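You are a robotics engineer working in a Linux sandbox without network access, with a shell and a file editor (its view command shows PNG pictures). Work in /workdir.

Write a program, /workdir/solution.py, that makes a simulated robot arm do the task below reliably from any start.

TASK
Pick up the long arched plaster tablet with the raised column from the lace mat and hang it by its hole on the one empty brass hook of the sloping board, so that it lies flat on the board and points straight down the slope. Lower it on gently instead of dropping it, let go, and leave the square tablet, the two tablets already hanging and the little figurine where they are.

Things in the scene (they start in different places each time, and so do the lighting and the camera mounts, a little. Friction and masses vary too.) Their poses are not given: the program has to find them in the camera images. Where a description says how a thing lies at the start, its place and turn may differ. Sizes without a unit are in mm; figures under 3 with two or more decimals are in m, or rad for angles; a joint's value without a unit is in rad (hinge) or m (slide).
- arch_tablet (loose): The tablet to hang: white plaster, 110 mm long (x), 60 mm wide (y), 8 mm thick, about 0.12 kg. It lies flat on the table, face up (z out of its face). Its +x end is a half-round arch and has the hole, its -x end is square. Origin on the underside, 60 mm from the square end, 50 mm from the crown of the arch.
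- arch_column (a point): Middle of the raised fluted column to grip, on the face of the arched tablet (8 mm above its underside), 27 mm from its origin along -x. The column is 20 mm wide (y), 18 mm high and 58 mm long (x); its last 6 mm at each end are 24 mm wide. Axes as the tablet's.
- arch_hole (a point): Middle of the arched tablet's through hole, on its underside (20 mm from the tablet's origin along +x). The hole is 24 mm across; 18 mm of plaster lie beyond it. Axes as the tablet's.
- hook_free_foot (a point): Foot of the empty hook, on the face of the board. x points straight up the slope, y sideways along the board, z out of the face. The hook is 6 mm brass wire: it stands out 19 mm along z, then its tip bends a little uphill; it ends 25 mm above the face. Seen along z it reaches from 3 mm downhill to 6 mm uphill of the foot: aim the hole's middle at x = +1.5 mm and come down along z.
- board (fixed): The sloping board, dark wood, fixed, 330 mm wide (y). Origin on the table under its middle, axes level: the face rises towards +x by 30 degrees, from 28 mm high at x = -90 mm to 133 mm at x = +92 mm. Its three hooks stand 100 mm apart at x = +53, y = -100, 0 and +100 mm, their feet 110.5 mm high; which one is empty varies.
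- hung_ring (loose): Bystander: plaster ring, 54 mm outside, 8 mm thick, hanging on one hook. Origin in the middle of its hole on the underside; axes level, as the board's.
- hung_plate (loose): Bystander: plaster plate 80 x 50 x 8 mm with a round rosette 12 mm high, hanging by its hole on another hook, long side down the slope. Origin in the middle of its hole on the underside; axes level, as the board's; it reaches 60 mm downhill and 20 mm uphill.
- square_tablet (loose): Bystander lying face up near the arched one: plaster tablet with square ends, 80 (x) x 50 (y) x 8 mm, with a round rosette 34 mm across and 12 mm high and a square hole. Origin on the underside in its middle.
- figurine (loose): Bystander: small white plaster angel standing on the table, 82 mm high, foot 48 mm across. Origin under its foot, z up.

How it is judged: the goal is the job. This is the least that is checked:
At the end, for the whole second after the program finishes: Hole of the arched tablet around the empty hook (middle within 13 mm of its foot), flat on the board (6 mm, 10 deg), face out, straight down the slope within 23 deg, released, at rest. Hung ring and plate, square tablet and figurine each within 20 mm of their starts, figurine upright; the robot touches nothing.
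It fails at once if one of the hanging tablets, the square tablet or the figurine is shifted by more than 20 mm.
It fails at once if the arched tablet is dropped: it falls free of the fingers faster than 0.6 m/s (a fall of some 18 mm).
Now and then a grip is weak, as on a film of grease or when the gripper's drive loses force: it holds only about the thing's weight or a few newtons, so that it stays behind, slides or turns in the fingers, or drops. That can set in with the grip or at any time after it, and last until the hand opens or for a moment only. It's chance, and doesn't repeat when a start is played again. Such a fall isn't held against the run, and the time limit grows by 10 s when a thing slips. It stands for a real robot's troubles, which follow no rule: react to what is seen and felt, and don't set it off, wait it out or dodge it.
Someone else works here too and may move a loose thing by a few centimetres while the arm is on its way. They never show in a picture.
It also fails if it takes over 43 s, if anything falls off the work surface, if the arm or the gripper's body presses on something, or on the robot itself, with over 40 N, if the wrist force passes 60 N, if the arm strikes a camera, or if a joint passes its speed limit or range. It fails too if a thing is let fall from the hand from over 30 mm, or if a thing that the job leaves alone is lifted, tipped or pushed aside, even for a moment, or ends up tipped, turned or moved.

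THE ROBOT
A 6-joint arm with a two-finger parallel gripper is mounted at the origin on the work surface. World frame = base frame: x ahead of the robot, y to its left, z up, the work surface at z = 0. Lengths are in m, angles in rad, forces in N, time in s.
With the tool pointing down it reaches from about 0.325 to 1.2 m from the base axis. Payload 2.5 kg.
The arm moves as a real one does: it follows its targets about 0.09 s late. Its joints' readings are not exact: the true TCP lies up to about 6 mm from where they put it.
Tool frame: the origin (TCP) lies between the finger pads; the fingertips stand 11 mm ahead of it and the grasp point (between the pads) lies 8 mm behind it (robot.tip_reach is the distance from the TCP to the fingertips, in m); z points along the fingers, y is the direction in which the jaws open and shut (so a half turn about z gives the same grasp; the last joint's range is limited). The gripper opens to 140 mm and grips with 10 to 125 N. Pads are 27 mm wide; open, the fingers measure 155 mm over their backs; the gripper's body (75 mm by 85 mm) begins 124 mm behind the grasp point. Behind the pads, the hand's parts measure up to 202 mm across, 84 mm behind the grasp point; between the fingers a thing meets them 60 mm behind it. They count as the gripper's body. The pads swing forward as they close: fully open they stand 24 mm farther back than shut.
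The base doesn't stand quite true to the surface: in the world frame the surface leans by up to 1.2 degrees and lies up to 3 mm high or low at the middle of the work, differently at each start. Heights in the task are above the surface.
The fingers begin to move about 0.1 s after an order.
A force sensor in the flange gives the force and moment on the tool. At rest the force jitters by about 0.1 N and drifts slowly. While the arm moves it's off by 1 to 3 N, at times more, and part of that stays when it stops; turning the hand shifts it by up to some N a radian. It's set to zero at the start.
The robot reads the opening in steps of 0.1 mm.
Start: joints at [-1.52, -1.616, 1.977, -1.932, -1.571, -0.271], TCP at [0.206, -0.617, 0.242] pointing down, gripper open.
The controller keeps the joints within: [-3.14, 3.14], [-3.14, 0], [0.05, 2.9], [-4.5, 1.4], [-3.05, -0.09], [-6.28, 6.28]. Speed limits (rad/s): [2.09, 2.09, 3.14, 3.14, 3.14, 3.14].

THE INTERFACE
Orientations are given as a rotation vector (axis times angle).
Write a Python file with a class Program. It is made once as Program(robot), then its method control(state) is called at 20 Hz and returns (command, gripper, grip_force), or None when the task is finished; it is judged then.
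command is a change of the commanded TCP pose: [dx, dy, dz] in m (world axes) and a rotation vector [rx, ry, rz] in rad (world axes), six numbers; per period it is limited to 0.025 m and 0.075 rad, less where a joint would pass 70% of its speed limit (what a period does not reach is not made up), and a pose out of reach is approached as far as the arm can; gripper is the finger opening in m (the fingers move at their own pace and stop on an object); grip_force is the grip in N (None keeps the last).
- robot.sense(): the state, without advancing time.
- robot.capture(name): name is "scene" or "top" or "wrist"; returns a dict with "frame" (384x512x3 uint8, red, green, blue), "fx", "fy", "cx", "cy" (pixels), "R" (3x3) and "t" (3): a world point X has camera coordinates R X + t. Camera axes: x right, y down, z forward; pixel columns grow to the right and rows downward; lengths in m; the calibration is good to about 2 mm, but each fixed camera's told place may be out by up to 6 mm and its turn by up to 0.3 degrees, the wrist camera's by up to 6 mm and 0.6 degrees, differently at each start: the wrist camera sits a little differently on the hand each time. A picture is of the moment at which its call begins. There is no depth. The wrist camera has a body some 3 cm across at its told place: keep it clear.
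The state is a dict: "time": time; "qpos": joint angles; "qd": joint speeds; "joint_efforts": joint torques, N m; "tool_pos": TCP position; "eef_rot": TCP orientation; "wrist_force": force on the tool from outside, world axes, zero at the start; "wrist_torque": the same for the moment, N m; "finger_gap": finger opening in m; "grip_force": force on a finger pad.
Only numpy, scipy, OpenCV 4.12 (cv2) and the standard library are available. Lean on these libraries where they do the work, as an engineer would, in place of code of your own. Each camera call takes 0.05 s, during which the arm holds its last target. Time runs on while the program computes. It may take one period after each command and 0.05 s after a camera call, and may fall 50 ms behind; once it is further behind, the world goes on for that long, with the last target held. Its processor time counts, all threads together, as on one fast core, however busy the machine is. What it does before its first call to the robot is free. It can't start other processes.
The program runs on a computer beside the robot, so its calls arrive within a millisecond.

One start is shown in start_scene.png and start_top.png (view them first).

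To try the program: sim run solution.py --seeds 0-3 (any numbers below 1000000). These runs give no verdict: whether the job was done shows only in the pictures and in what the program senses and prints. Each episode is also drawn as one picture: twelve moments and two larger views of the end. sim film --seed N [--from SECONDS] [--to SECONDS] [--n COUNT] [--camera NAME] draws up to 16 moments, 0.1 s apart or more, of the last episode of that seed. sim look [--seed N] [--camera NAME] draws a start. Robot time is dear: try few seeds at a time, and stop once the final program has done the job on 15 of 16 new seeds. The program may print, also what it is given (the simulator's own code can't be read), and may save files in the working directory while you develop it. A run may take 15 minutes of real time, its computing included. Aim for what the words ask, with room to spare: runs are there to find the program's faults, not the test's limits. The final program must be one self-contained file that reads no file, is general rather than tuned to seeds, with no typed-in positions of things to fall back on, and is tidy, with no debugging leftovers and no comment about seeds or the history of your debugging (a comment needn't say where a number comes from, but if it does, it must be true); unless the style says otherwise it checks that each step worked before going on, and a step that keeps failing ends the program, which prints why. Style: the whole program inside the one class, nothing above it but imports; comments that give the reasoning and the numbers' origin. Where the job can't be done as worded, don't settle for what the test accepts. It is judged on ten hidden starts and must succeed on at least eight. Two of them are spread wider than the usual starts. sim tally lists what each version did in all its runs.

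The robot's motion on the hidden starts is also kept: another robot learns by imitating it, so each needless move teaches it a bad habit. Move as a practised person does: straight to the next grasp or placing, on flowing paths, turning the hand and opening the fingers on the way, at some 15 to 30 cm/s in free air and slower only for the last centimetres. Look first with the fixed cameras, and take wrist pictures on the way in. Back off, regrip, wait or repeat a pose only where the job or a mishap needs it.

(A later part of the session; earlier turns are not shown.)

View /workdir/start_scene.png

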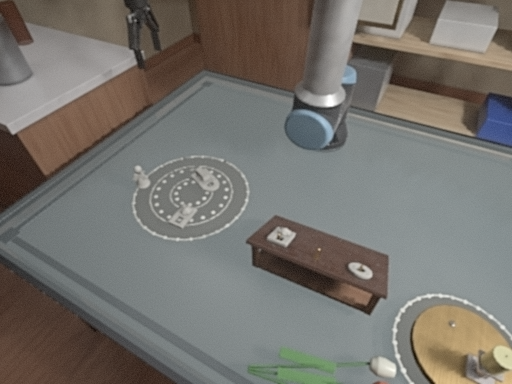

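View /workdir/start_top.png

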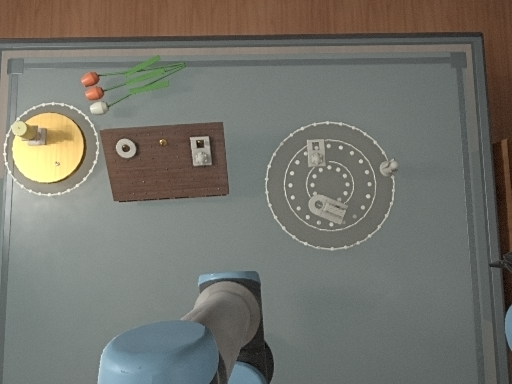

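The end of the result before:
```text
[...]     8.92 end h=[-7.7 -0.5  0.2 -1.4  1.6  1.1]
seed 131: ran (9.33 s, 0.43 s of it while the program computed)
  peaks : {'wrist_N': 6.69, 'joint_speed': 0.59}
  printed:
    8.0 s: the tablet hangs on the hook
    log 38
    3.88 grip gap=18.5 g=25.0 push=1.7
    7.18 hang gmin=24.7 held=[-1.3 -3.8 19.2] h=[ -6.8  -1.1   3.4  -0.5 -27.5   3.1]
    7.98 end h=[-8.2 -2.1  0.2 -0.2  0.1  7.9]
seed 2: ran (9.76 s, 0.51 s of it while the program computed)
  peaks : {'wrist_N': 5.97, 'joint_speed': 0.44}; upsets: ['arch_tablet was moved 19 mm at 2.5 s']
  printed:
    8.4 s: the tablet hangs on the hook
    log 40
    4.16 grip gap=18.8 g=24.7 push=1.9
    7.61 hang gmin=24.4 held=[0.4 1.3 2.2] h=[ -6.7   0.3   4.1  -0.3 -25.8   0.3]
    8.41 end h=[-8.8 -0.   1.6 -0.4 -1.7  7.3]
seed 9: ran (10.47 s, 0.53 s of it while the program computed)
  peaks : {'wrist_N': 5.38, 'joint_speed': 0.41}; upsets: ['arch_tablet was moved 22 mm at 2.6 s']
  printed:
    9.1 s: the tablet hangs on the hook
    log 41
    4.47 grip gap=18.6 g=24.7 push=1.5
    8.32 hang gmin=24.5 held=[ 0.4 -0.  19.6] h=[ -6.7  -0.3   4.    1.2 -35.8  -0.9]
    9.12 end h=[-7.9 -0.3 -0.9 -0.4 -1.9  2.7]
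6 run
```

```bash
cd /workdir; sed -n 1,245p solution.py; awk 'length>130' solution.py | wc -l
```

```text
import cv2
import numpy as np
from scipy.interpolate import BSpline
from scipy.linalg import block_diag
from scipy.spatial.transform import Rotation


class Program:
    """Hangs the arched plaster tablet on the empty hook of the sloping board.

    The top camera finds tablet, board and empty hook. The wrist camera, first
    calibrated against the finger pads, refines them on the way in. It sees the
    held tablet and the board in one picture, so the errors of the joint readings
    cancel where it matters. The force sensor finds the face of the board.

    Poses are 4x4 matrices, lengths are in m. The steps are generators that yield
    one command per control period.
    """

    PERIOD = 0.05
    ATTEMPTS = 4

    # Tablet, from the task's description.
    THICKNESS = 0.008
    HOLE_X = 0.020
    REST_X = -0.009         # hole's middle from the hook's foot when hung: 12 mm of radius less 3 of wire
    # The column is 20 mm wide from x = -50 to -4 mm. Pads 27 mm wide at -23 mm stay
    # 5 mm off its wider end and are near the centre of mass (-16 mm, from the shape).
    GRIP_X = -0.023
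    TIP_CLEARANCE = 0.003   # fingertips over the tablet's face: 15 mm of column is gripped
    OPENING = 0.044         # 12 mm beside the column, yet within the tablet's own outline
    GRIP_FORCE = 25.0       # ample for 1.2 N of weight, yet the tablet can pivot as it meets the board

    SPEED = 0.28            # m/s in free air
    TURN_RATE = 1.4         # rad/s; a command may turn by 0.075 rad a period, 1.5 rad/s
    ACCELERATION = 0.8      # m/s^2

    CELL = 0.0025           # grid of the tablet search: about a pixel of the top camera
    RADIUS = 29             # cells: the tablet's corners lie 67 mm from its origin

    class Stop(Exception):
        """The job cannot go on; the text says why."""

    def __init__(self, robot):
        cv2.setNumThreads(1)
        self.robot = robot
        self.build_models()
        # Hand in the tablet's frame. The camera sits on the hand's +x side, so this
        # one of the two half-turn grasps keeps the hole in plain view.
        self.grasp = self.pose((self.GRIP_X, 0, self.THICKNESS + self.TIP_CLEARANCE + robot.tip_reach), (np.pi, 0, 0))
        self.opening = self.OPENING
        self.mount = np.eye(4)
        self.forces = []
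        self.fallen = False
        self.steps = self.job()

    def control(self, state):
        self.state = state
        self.forces.append(np.array(state["wrist_force"]))
        try:
            return next(self.steps, None)
        except self.Stop as reason:
            print(f"Stopped: {reason}")
            return None

    # ------------------------------------------------------------------ the job

    def job(self):
        self.home = self.target = self.hand()
        self.home_roll = self.state["qpos"][5]
        self.calibrate_wrist(self.look("wrist"))
        top = self.look("top")
        self.find_board(top)
        if not self.find_tablet(top):
            yield from self.find_again()
        for _ in range(self.ATTEMPTS):
            trouble = (yield from self.pick()) or (yield from self.hang())
            if trouble:
                print(f"{self.state['time']:.1f} s: {trouble}")
            yield from self.withdraw(0.035 if trouble else 0.06)
            if self.is_hung():
                print(f"{self.state['time']:.1f} s: the tablet hangs on the hook")
                return
        raise self.Stop(f"the tablet is not hung after {self.ATTEMPTS} attempts")

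    def pick(self):
        """Goes to the column and grips it. Returns what went wrong, or None."""
        def goal():
            return self.tablet @ self.grasp

        misses = 0

        def watch(view, left):
            nonlocal misses
            misses = 0 if self.track_tablet(view) else misses + 1
            if misses >= 2 and left < 0.12:
                return "the tablet is not where it was seen"

        def guard(left):
            if left < 0.1 and self.push() > 8:
                return "touch"

        # A long way ends in 10 cm straight down, clear of the figurine (82 mm);
        # a regrip on the spot needs only to clear the column.
        start, end = self.target, goal()
        if np.hypot(*end[:2, 3]) < 0.32:
            raise self.Stop("the tablet lies too near the base to be reached")
        away = self.offset(end, start)
        height = min(0.17, 0.025 + 2.5 * np.linalg.norm(away[:2]) + 0.1 * np.linalg.norm(away[3:]))
        gate = self.apply(end, (0, 0, -height))
        via = [gate, self.apply(end, (0, 0, -0.2 * height))]
        lead = max(0.0, gate[2] - start[2, 3])
        if lead > 0:
            via.insert(0, self.apply(start, (0, 0, -lead)))
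        trouble = yield from self.move(via, goal, turn_after=0.6 * lead, turn_until=0.6 * height,
                                       watch=watch, watch_between=(0.025, 0.3), guard=guard)
        if trouble not in (None, "touch"):
            return trouble
        if np.linalg.norm(self.offset(goal(), self.target)[:3]) > 0.008:
            return "the fingers met something on the way down"

        # The pads swing 1 mm forward as they close: should they press on the face, the hand gives way.
        self.opening = 0.0
        for _ in range(16):
            gap = self.state["finger_gap"]
            pressing = gap > 0.025 and self.push() > 6
            yield self.command(self.hand() @ self.pose((0, 0, -0.0025)) if pressing else self.target)
            if gap < 0.03 and abs(gap - self.state["finger_gap"]) < 0.0005:
                break
        if not self.holding():
            return "the fingers did not close on the column"
        if self.state["grip_force"] < 0.5 * self.GRIP_FORCE:
            return "the grip feels weak"
        self.held = np.linalg.inv(self.grasp)
        return None

    def hang(self):
        """Carries the tablet over the hook and sets it on the board. Returns what went wrong, or None."""
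        # Landing dead flat, the tablet would make a rigid strut between arm and board. So
        # the square end (x = -60 mm) leads by about 2 degrees: it pivots and the touch is soft.
        heel_first = self.pose((-0.06, 0, 0), (0, -0.03, 0)) @ self.pose((0.06, 0, 0))

        def over(x, z):
            """Hand pose that puts the hole x uphill of the hook's foot and the tablet z over the face."""
            return self.hook @ self.pose((x - self.HOLE_X, 0, z)) @ heel_first @ np.linalg.inv(self.held)

        misses, sightings = 0, 0

        def watch(view, left):
            nonlocal misses, sightings
            misses = 0 if self.track_held(view) else misses + 1
            sightings += left < 0.3 and self.track_hook(view)
            if left < 0.06 and (misses >= 3 or not sightings):
                raise self.Stop("the wrist camera cannot make out both the held tablet and the board")

        def guard(left):
            if not self.holding():
                return "lost"
            # The slower the arm, the quieter the sensor. Creeping, it feels even the touch
            # of a tablet that a weak grip lets slide.
            if left < 0.06 and self.push() > (1.5 if left < 0.006 else 4 if left < 0.012 else 8):
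                return "touch"

        # Straight up past the figurine, then across with the tablet some 4 cm over
        # the board's top edge (133 mm).
        start = self.target
        gate = over(0.0015, 0.10)[:3, 3]
        lead = max(0.06, gate[2] - start[2, 3])
        via = [self.apply(start, (0, 0, -0.35 * lead)), self.apply(start, (0, 0, -lead)), gate]
        for _ in range(3):
            # Down the hook at +1.5 mm. Once past its bent tip, the tablet eases downhill to 2 mm
            # short of where the hole's rim rests on the wire, so that it hardly slides when let
            # go. The path ends 3 mm inside the board: the touch stops it.
            via += [over(x, z)[:3, 3] for x, z in ((0.0015, 0.028), (0.0015, 0.012), (self.REST_X + 0.002, 0.005))]
            ending = yield from self.move(via, lambda: over(self.REST_X + 0.002, -0.003), turn_after=0.6 * lead,
                                          turn_until=0.075, creep=0.0055, watch=watch, watch_between=(0.009, np.inf), guard=guard)
            if ending != "lost":
                watch(self.look("wrist"), 0)
            hole = self.offset(self.hook, self.hand() @ self.held @ self.pose((self.HOLE_X, 0, 0)))
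            if np.hypot(hole[0], hole[1]) < 0.02 and hole[2] < 0.06:
                self.lay(self.hook @ self.pose((self.REST_X - self.HOLE_X, 0, 0)))
            if ending == "lost":
                self.fallen = True
                return "the tablet slipped out of the fingers"
            if np.hypot(hole[0], hole[1]) < 0.012 and hole[2] < 0.010:
                return None
            # Stopped short, on the hook's tip perhaps: back out, line up and come down again.
            via, lead = [], 0.0
            yield from self.move([self.apply(self.target, (0, 0, -0.03))], lambda: over(0.0015, 0.055), gentle=False)
        raise self.Stop("the tablet does not go down over the hook")

    def withdraw(self, height):
        """Opens the fingers, draws them back to this height over the grasp and looks where the tablet is."""
        self.opening = self.OPENING
        for _ in range(10):
            yield self.command(self.target)
            if self.state["finger_gap"] > self.OPENING - 0.008:
                break
        above = self.offset(self.tablet @ self.grasp, self.target)
        if np.hypot(above[0], above[1]) < 0.08 and -above[2] < height - 0.005:
            clear = self.target @ self.pose((0, 0, -height - above[2]))
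            yield from self.move([], lambda: clear, gentle=False)
        if not self.track_tablet(self.look("wrist")):
            yield from self.find_again()

    def find_again(self):
        """Searches for a lost tablet: from here, from higher up, then with the arm out of the way."""
        high = self.target.copy()
        high[2, 3] = 0.32
        for lookout in (None, high, self.home):
            if lookout is not None:
                yield from self.move([], lambda: lookout, gentle=False)
            for _ in range(4):  # lets a fallen tablet come to rest
                yield self.command(self.target)
            if self.find_tablet(self.look("wrist")) or self.find_tablet(self.look("top")):
                return
        raise self.Stop("the arched tablet cannot be found")

    def is_hung(self):
        """Hole round the wire (9 mm of play), flat on the face and straight down the slope."""
        d = self.offset(self.hook, self.tablet @ self.pose((self.HOLE_X, 0, 0)))
        return np.hypot(d[0], d[1]) < 0.012 and abs(d[2]) < 0.006 and np.hypot(d[3], d[4]) < 0.12 and abs(d[5]) < 0.15

    # ------------------------------------------------------------------ arm and gripper

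    def hand(self):
        return self.pose(self.state["tool_pos"], self.state["eef_rot"])

    def holding(self):
        """The column is 20 mm wide, 24 at its ends, and the soft pads give by a millimetre or two."""
        return 0.014 < self.state["finger_gap"] < 0.027

    def push(self):
        """Force against the fingertips. The sensor's zero wanders as the hand turns,
        so it is taken against the readings of a moment ago."""
        zero = np.median(self.forces[-10:-3] or self.forces, axis=0)
        return (zero - self.forces[-1]) @ self.target[:3, 2]

    def command(self, T):
        """One period towards T, within the controller's limits so that the target stays known."""
        change = self.change(self.target, T)
        change = np.r_[self.capped(change[:3], 0.0245), self.capped(change[3:], 0.074)]
        self.target = self.changed(self.target, change)
        return change, self.opening, self.GRIP_FORCE

1
```

```bash
cd /workdir; python3 - <<'E'
s=open('solution.py').read()
def rep(a,b):
    global s
    assert s.count(a)==1,a
    s=s.replace(a,b)
rep("""            ending = yield from self.move(via, lambda: over(self.REST_X + 0.002, -0.003), turn_after=0.6 * lead,
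                                          turn_until=0.075, creep=0.0055, watch=watch, watch_between=(0.009, np.inf), guard=guard)
""","""            ending = yield from self.move(via, lambda: over(self.REST_X + 0.002, -0.003),
                                          turn_after=0.6 * lead, turn_until=0.075, creep=0.0055,
                                          watch=watch, watch_between=(0.009, np.inf), guard=guard)
""")
rep("""hole[2] < 0.06:
""","""hole[2] < 0.06:  # from here on, look for it on the hook
""")
open('solution.py','w').write(s)
E
sed -n 246,520p solution.py | grep -n '#\|"""' | cut -c1-170; sim run solution.py --seeds 2000-2007 | sed 's/(forces.*limit)//' | tee r1.txt
```

```text
3:        """Follows a rounded path past the points via to goal(), which may change on the way.
8:        """
17:                if reason == "touch":  # the arm trails its target: taking that lead back keeps a press light
20:            # A picture holds the arm for a period: the steps before and after it each
21:            # make up half. During a fast turn they could not, so none is taken then.
25:            # The rest of the path is shifted after the goal, and slowed while it is far off.
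36:        """Returns at(time) -> (pose, length left, rate of turn) and the duration.
41:        """
52:        # The turn is a twist about the fingers and a tilt. A large twist goes the way
53:        # that leaves the last joint within half a turn of its start, far from its stops.
72:        # v^2 may change by 2 a ds at most, forwards and backwards.
86:    # ------------------------------------------------------------------ finding things
89:        """A picture as a grey and a redness image, with its projection and a mask of what is hidden."""
104:        """The camera's told place is up to 6 mm out. The wide open pads show by how much."""
112:        """Finds a board-sized patch of red-brown wood, fits its rim and picks the bare hook."""
115:        # Redness is taken against the table, which fills most of the picture, as the light's colour varies.
119:        for a in np.radians(np.arange(-72, 73, 4)):  # the face must be turned towards the arm
120:            # Seen aslant from the top camera, the 182 mm of slope cover about 204 mm at half height.
130:        # Ring and plate both put white plaster 20 mm round their holes; the empty hook has dark wood there.
141:        """Searches the table within the arm's reach and, after a fall, the face of the board too."""
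150:        # The tablet matches 0.8 or more, even in shadow; lookalikes reach about 0.7.
158:        """Takes T as the lying tablet's pose, its height and lean as unsure as the work surface's."""
162:        """Follows the lying tablet. It may be pushed some centimetres at any time, so place
163:        and turn are searched afresh; only height and lean carry over from earlier pictures."""
172:        """A fallen tablet may lean on something; that is believed only if it fits clearly better."""
181:        """Follows the tablet in the fingers. The pads fix its sideways place, roll and turn,
182:        but it can slide along them and pivot between them."""
193:        # Seen square on, the pitch is hard to read: to some 0.02 rad against dark wood, to 0.1
194:        # against lace. So a clean picture is half believed, a poor one only if it shows a clear slip.
206:        """Refines the hook's pose from the rim of the board."""
208:        doubt = self.hook_doubt + self.doubt(*[0.0007] * 3, *[0.002] * 3)  # the joint errors change with the pose
215:    # ------------------------------------------------------------------ models
218:        """Edge models. A row is a point, the direction of the edge and that of its brighter side."""
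223:            + [self.arc((self.HOLE_X, 0, z), 0.0296, -1.55, 1.55, 30, -1),  # facets cut 0.4 mm off the 30
226:        # The outline's gradient directions, squared as in search(), drawn on the search grid every 6 degrees.
238:        # The middle hook's foot in the board's frame, and the rim of the face in that foot's frame.
241:        z = -0.003  # the face is felt about 3 mm above the rim as it is seen
246:        # Outline of the wide open pads in the tool frame. In wrist pictures they measure 26 by 6.5 mm.
256:        """Pad, inner and outer link of each finger in the tool frame, sized to cover them in wrist pictures.
257:        Each is spanned by two sections: half width in x, from y, to y, at z."""
seed 2000: ran (9.81 s, 0.56 s of it while the program computed)
  peaks : {'wrist_N': 5.88, 'joint_speed': 0.52}; upsets: ['arch_tablet was moved 18 mm at 1.7 s']
  printed:
    8.5 s: the tablet hangs on the hook
seed 2001: ran (11.0 s, 0.55 s of it while the program computed)
  peaks : {'wrist_N': 6.63, 'joint_speed': 0.61}
  printed:
    9.7 s: the tablet hangs on the hook
seed 2002: ran (9.43 s, 0.53 s of it while the program computed)
  peaks : {'wrist_N': 6.19, 'joint_speed': 0.48}
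  printed:
    8.1 s: the tablet hangs on the hook
seed 2003: ran (10.73 s, 0.53 s of it while the program computed)
  peaks : {'wrist_N': 5.97, 'joint_speed': 0.52}
  printed:
    9.4 s: the tablet hangs on the hook
seed 2004: ran (10.41 s, 0.51 s of it while the program computed)
  peaks : {'wrist_N': 6.17, 'joint_speed': 0.49}; upsets: ['arch_tablet was moved 35 mm at 2.3 s']
  printed:
    9.1 s: the tablet hangs on the hook
seed 2005: ran (9.28 s, 0.53 s of it while the program computed)
  peaks : {'wrist_N': 5.52, 'joint_speed': 0.36}; upsets: ['arch_tablet was moved 27 mm at 2.2 s']
  printed:
    7.9 s: the tablet hangs on the hook
seed 2006: ran (10.09 s, 0.49 s of it while the program computed)
  peaks : {'wrist_N': 6.98, 'joint_speed': 0.55}; upsets: ['arch_tablet was moved 24 mm at 2.4 s']
  printed:
    8.7 s: the tablet hangs on the hook
seed 2007: ran (9.76 s, 0.56 s of it while the program computed)
  peaks : {'wrist_N': 6.31, 'joint_speed': 0.48}; upsets: ['arch_tablet was moved 34 mm at 1.8 s']
  printed:
    8.4 s: the tablet hangs on the hook
seed 2000 drawn, picture: /workdir/pics/film_63_2000.png
seed 2001 drawn, picture: /workdir/pics/film_63_2001.png
seed 2002 drawn, picture: /workdir/pics/film_63_2002.png
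seed 2003 drawn, picture: /workdir/pics/film_63_2003.png
seed 2004 drawn, picture: /workdir/pics/film_63_2004.png
seed 2005 drawn, picture: /workdir/pics/film_63_2005.png
seed 2006 drawn, picture: /workdir/pics/film_63_2006.png
seed 2007 drawn, picture: /workdir/pics/film_63_2007.png
8 run
```

```bash
cd /workdir; sim run solution.py --seeds 2008-2015 | sed 's/(forces.*limit)//' | grep -v drawn; python3 - <<'E'
import cv2,glob,numpy as np
fs=[sorted(glob.glob('pics/film_*_%d.png'%s))[-1] for s in range(2000,2016)]
for k in (0,1):
    ims=[]
    for f in fs[8*k:8*k+8]:
        im=cv2.imread(f); a=im[675:1125]
        ims.append(np.hstack([cv2.resize(im[60:200,40:260],(420,268),interpolation=cv2.INTER_CUBIC)[:,:330],cv2.resize(a[60:380,60:560],(419,268)),a[60:328,680:1120]]))
        cv2.putText(ims[-1],f[-8:-4],(5,20),0,.7,(0,255,255),2)
    cv2.imwrite('e%d.png'%k,np.vstack([np.hstack(ims[i:i+2]) for i in range(0,8,2)]))
E
```

View /workdir/e0.png

View /workdir/e1.png

```text
seed 2008: ran (10.69 s, 0.54 s of it while the program computed)
  peaks : {'wrist_N': 6.16, 'joint_speed': 0.58}
  printed:
    9.3 s: the tablet hangs on the hook
seed 2009: ran (10.3 s, 0.55 s of it while the program computed)
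  peaks : {'wrist_N': 5.77, 'joint_speed': 0.57}; upsets: ['arch_tablet was moved 31 mm at 2.2 s']
  printed:
    8.9 s: the tablet hangs on the hook
seed 2010: ran (10.04 s, 0.54 s of it while the program computed)
  peaks : {'wrist_N': 5.35, 'joint_speed': 0.6}
  printed:
    8.7 s: the tablet hangs on the hook
seed 2011: ran (11.93 s, 0.53 s of it while the program computed)
  peaks : {'wrist_N': 5.43, 'joint_speed': 0.48}; upsets: ['arch_tablet was moved 30 mm at 3.3 s']
  printed:
    10.6 s: the tablet hangs on the hook
seed 2012: ran (10.29 s, 0.44 s of it while the program computed)
  peaks : {'wrist_N': 5.36, 'joint_speed': 0.5}
  printed:
    8.9 s: the tablet hangs on the hook
seed 2013: ran (11.38 s, 0.53 s of it while the program computed)
  peaks : {'wrist_N': 5.68, 'joint_speed': 0.51}; upsets: ['arch_tablet was moved 24 mm at 2.2 s']
  printed:
    10.0 s: the tablet hangs on the hook
seed 2014: ran (9.97 s, 0.47 s of it while the program computed)
  peaks : {'wrist_N': 5.68, 'joint_speed': 0.53}; upsets: ['arch_tablet was moved 28 mm at 2.5 s']
  printed:
    8.6 s: the tablet hangs on the hook
seed 2015: ran (10.72 s, 0.52 s of it while the program computed)
  peaks : {'wrist_N': 6.37, 'joint_speed': 0.53}; upsets: ['arch_tablet was moved 31 mm at 2.3 s']
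  printed:
    9.4 s: the tablet hangs on the hook
8 run
```

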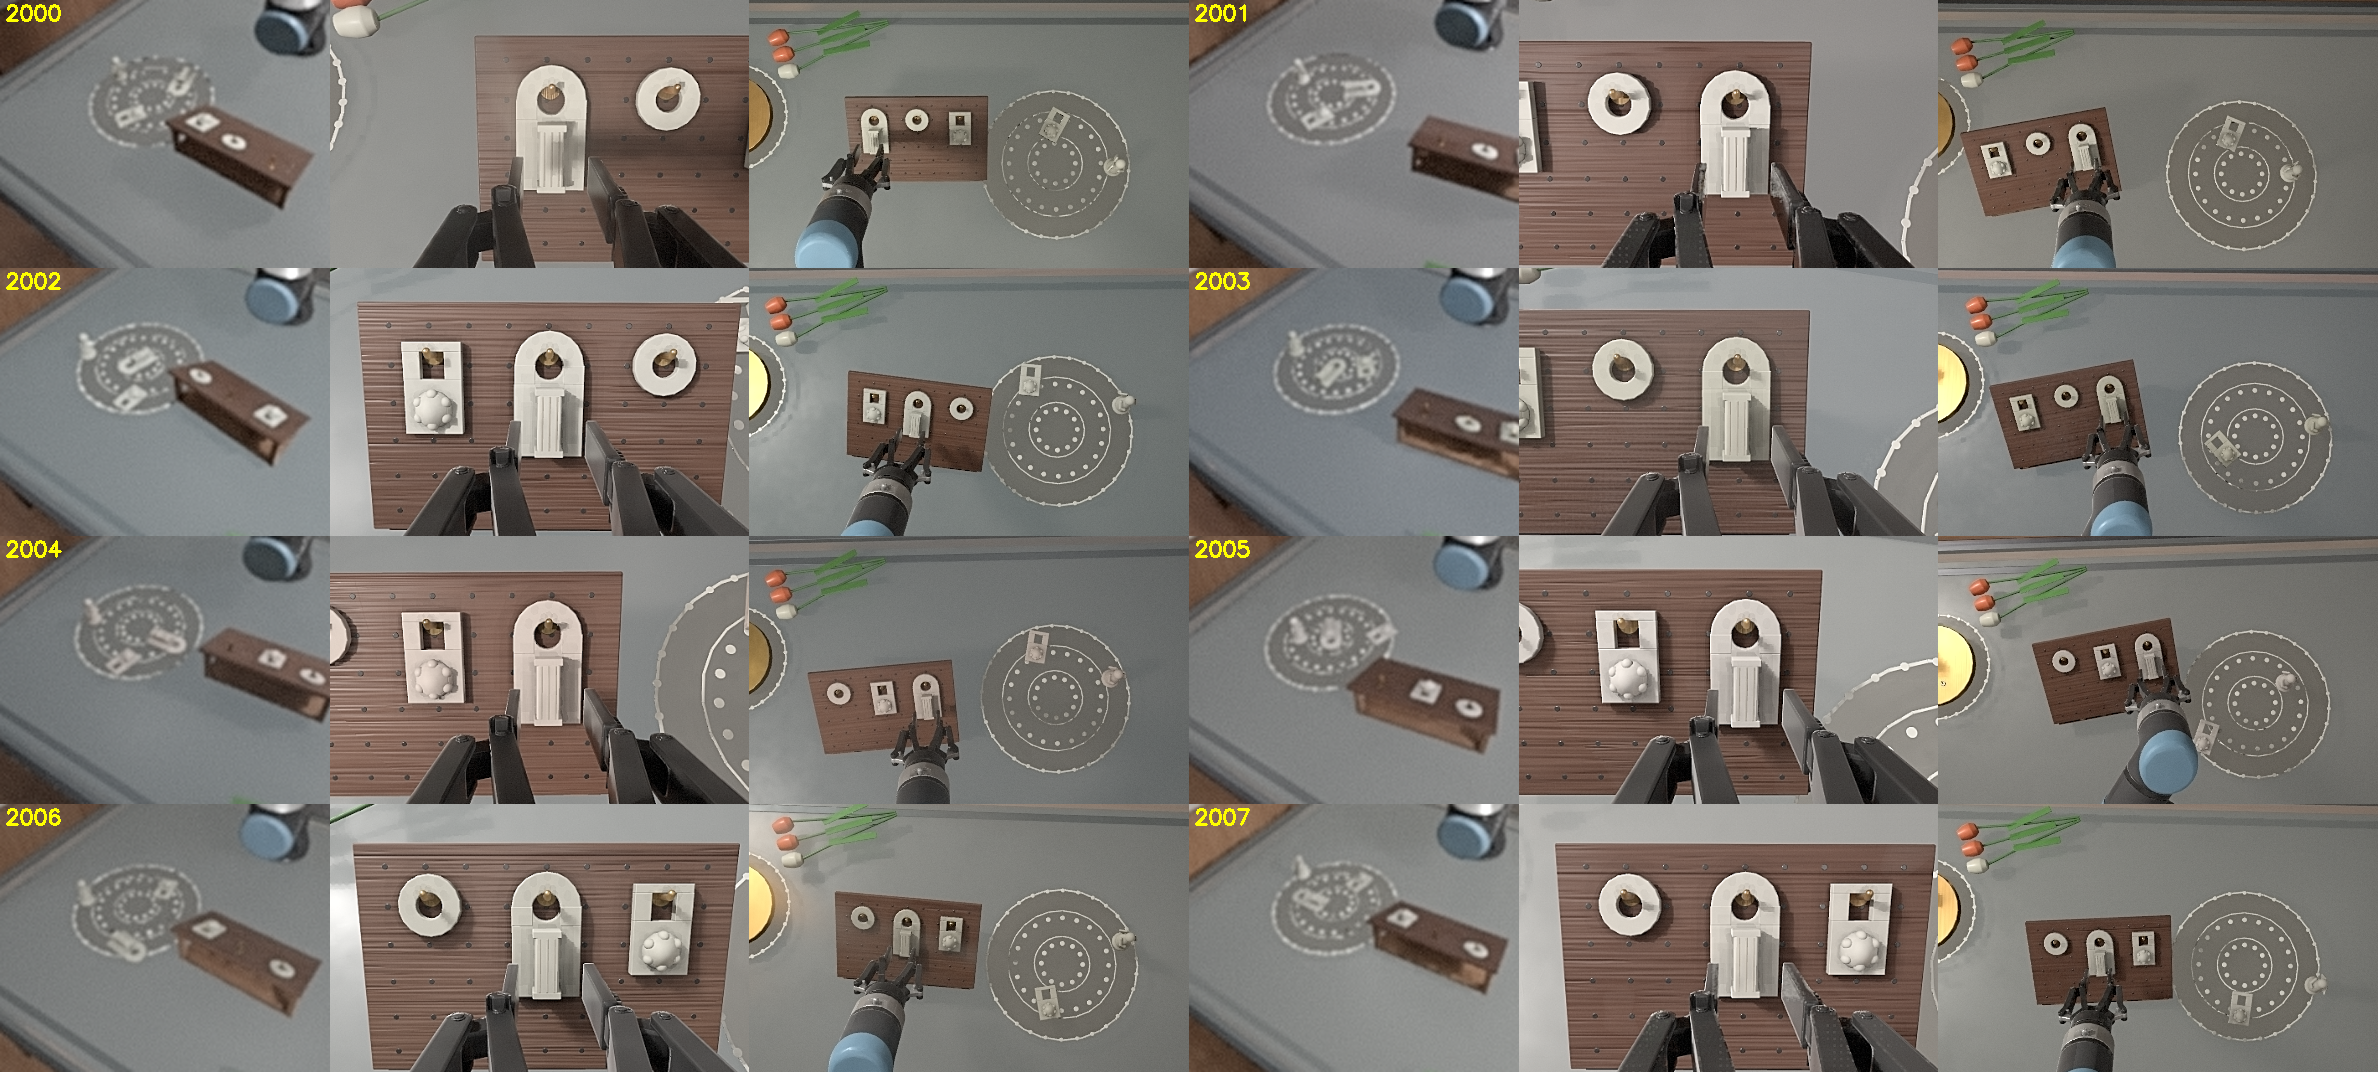

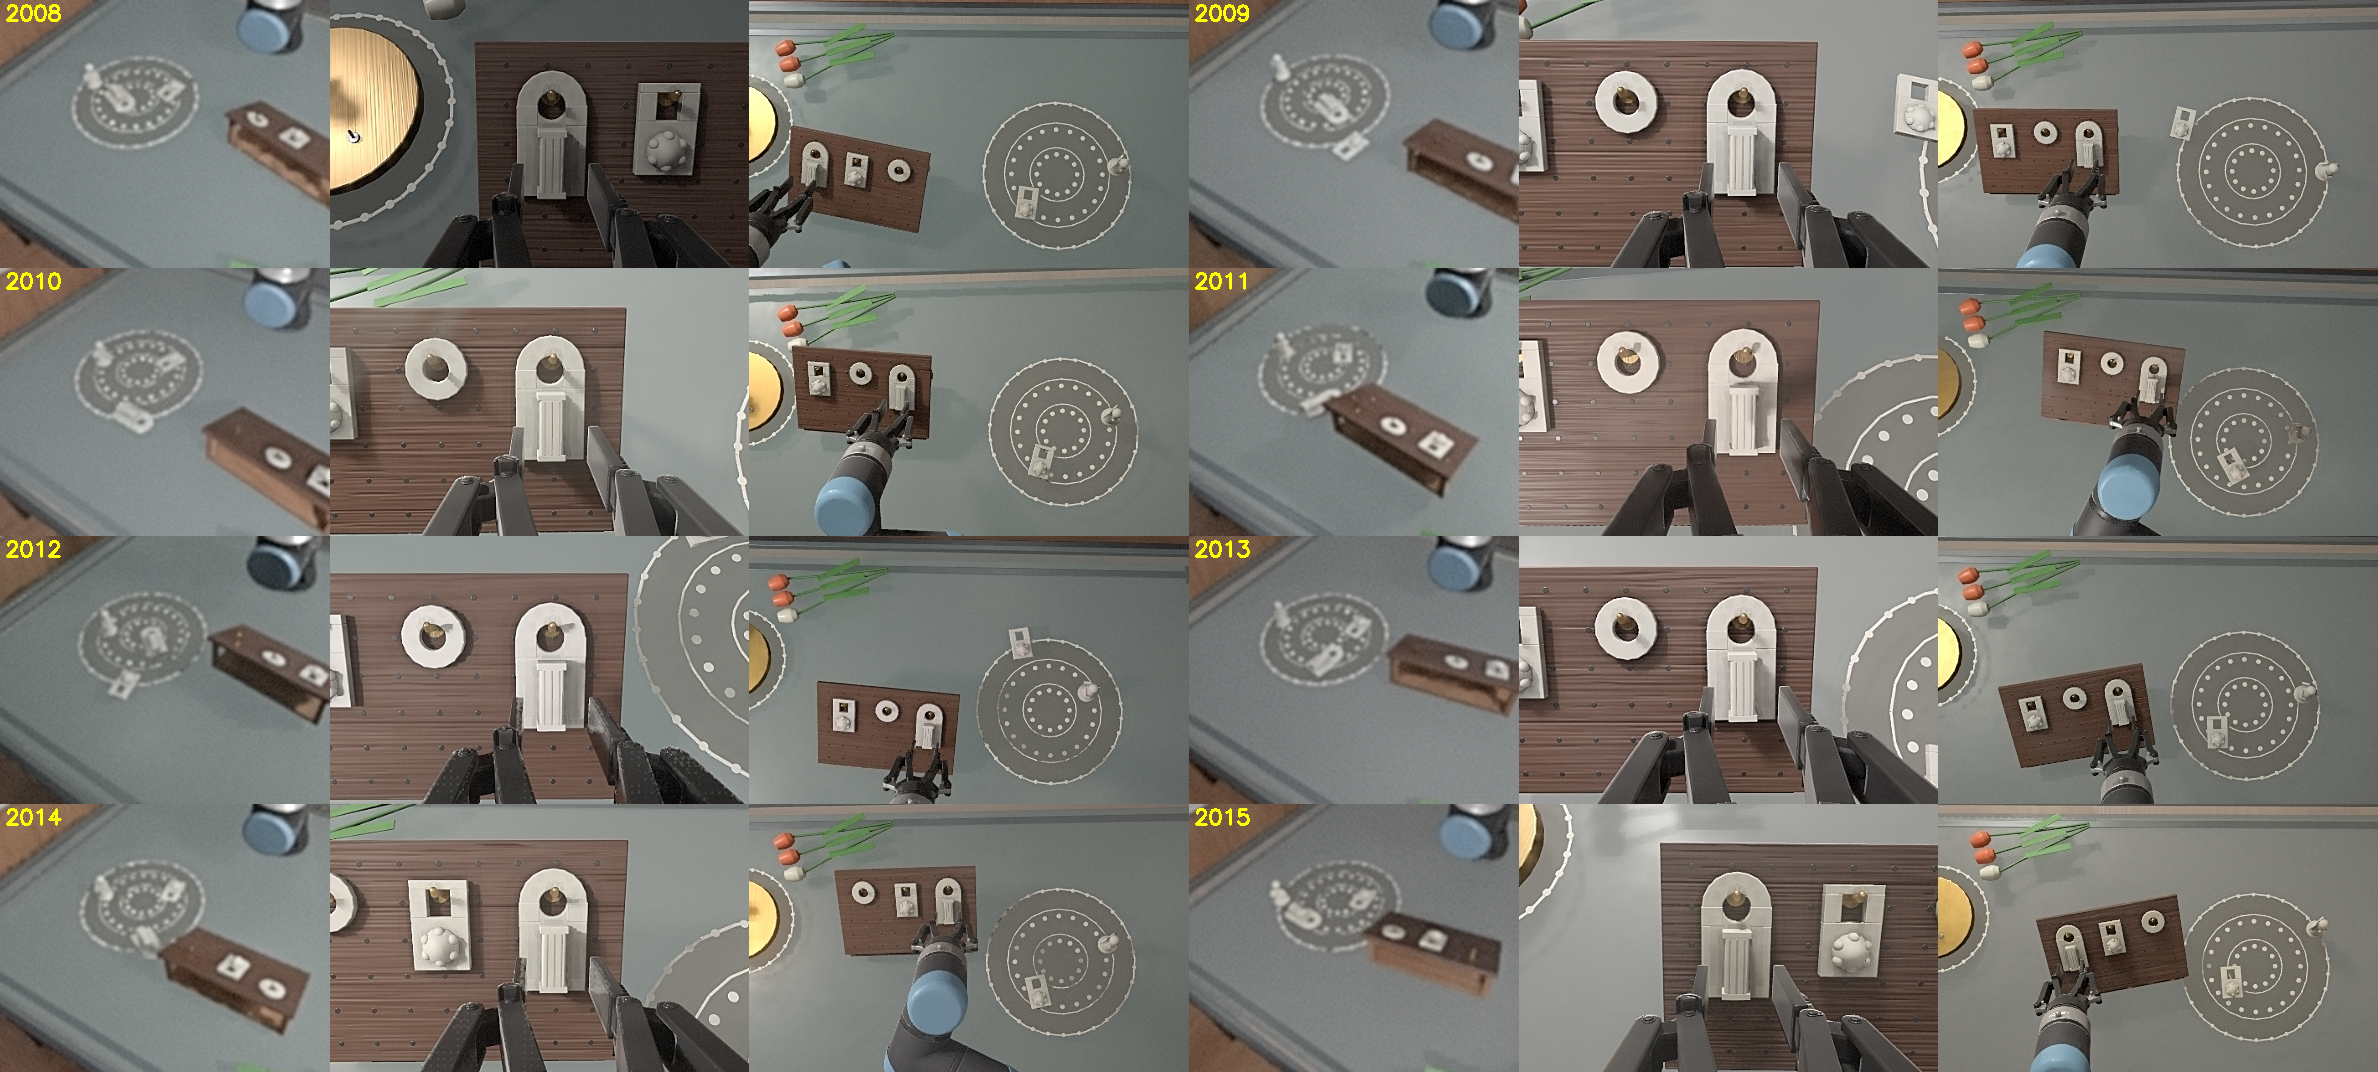

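```bash
cd /workdir; sim tally | cut -c1-220 | tail -30; mkdir -p dev_files; mv t[0-9]*.py v0.py v1.py vis.py mont.py grab.py show.py dev.py devtail.py tamper.py m.png e0.png e1.png r1.txt d L looks dev_files/; rm -rf __pycache__; ls; grep -nE "seed|open\(|pickle|note\(|dbg" solution.py
```

```text
versions 1-1: 12 runs
version 2, dev.py: 1 runs, on seeds 0; peak wrist force 0 N, highest fall 0 mm, largest shift of a thing to be left alone 0 mm
version 3, dev.py: 1 runs, on seeds 0; peak wrist force 30 N, highest fall 0 mm, largest shift of a thing to be left alone 0 mm
version 4, dev.py: 4 runs, on seeds 0-3; peak wrist force 63 N, highest fall 2 mm, largest shift of a thing to be left alone 0 mm
version 5, dev.py: 6 runs, on seeds 2,4-8; peak wrist force 64 N, highest fall 1 mm, largest shift of a thing to be left alone 0 mm
version 6, dev.py: 8 runs, on seeds 2,8-14; peak wrist force 31 N, highest fall 1 mm, largest shift of a thing to be left alone 0 mm
version 7, dev.py: 1 runs, on seeds 10; peak wrist force 7 N, highest fall 85 mm, largest shift of a thing to be left alone 0 mm
version 8, dev.py: 1 runs, on seeds 14; peak wrist force 17 N, highest fall 74 mm, largest shift of a thing to be left alone 3 mm
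version 9, dev.py: 1 runs, on seeds 13; peak wrist force 8 N, highest fall 56 mm, largest shift of a thing to be left alone 12 mm
version 10, dev.py: 7 runs, on seeds 128,131,137,141,148,150-151; peak wrist force 34 N, highest fall 0 mm, largest shift of a thing to be left alone 0 mm
version 11, dev.py: 7 runs, on seeds 2,14,123,135,137,148,150; peak wrist force 54 N, highest fall 1 mm, largest shift of a thing to be left alone 0 mm
version 12, dev.py: 6 runs, on seeds 2,9,131,137,148,150; peak wrist force 8 N, highest fall 1 mm, largest shift of a thing to be left alone 0 mm
version 13, solution.py as it stands: 16 runs, on seeds 2000-2015; peak wrist force 7 N, highest fall 1 mm, largest shift of a thing to be left alone 0 mm
dev_files
pics
solution.py
start_scene.png
start_top.png
```

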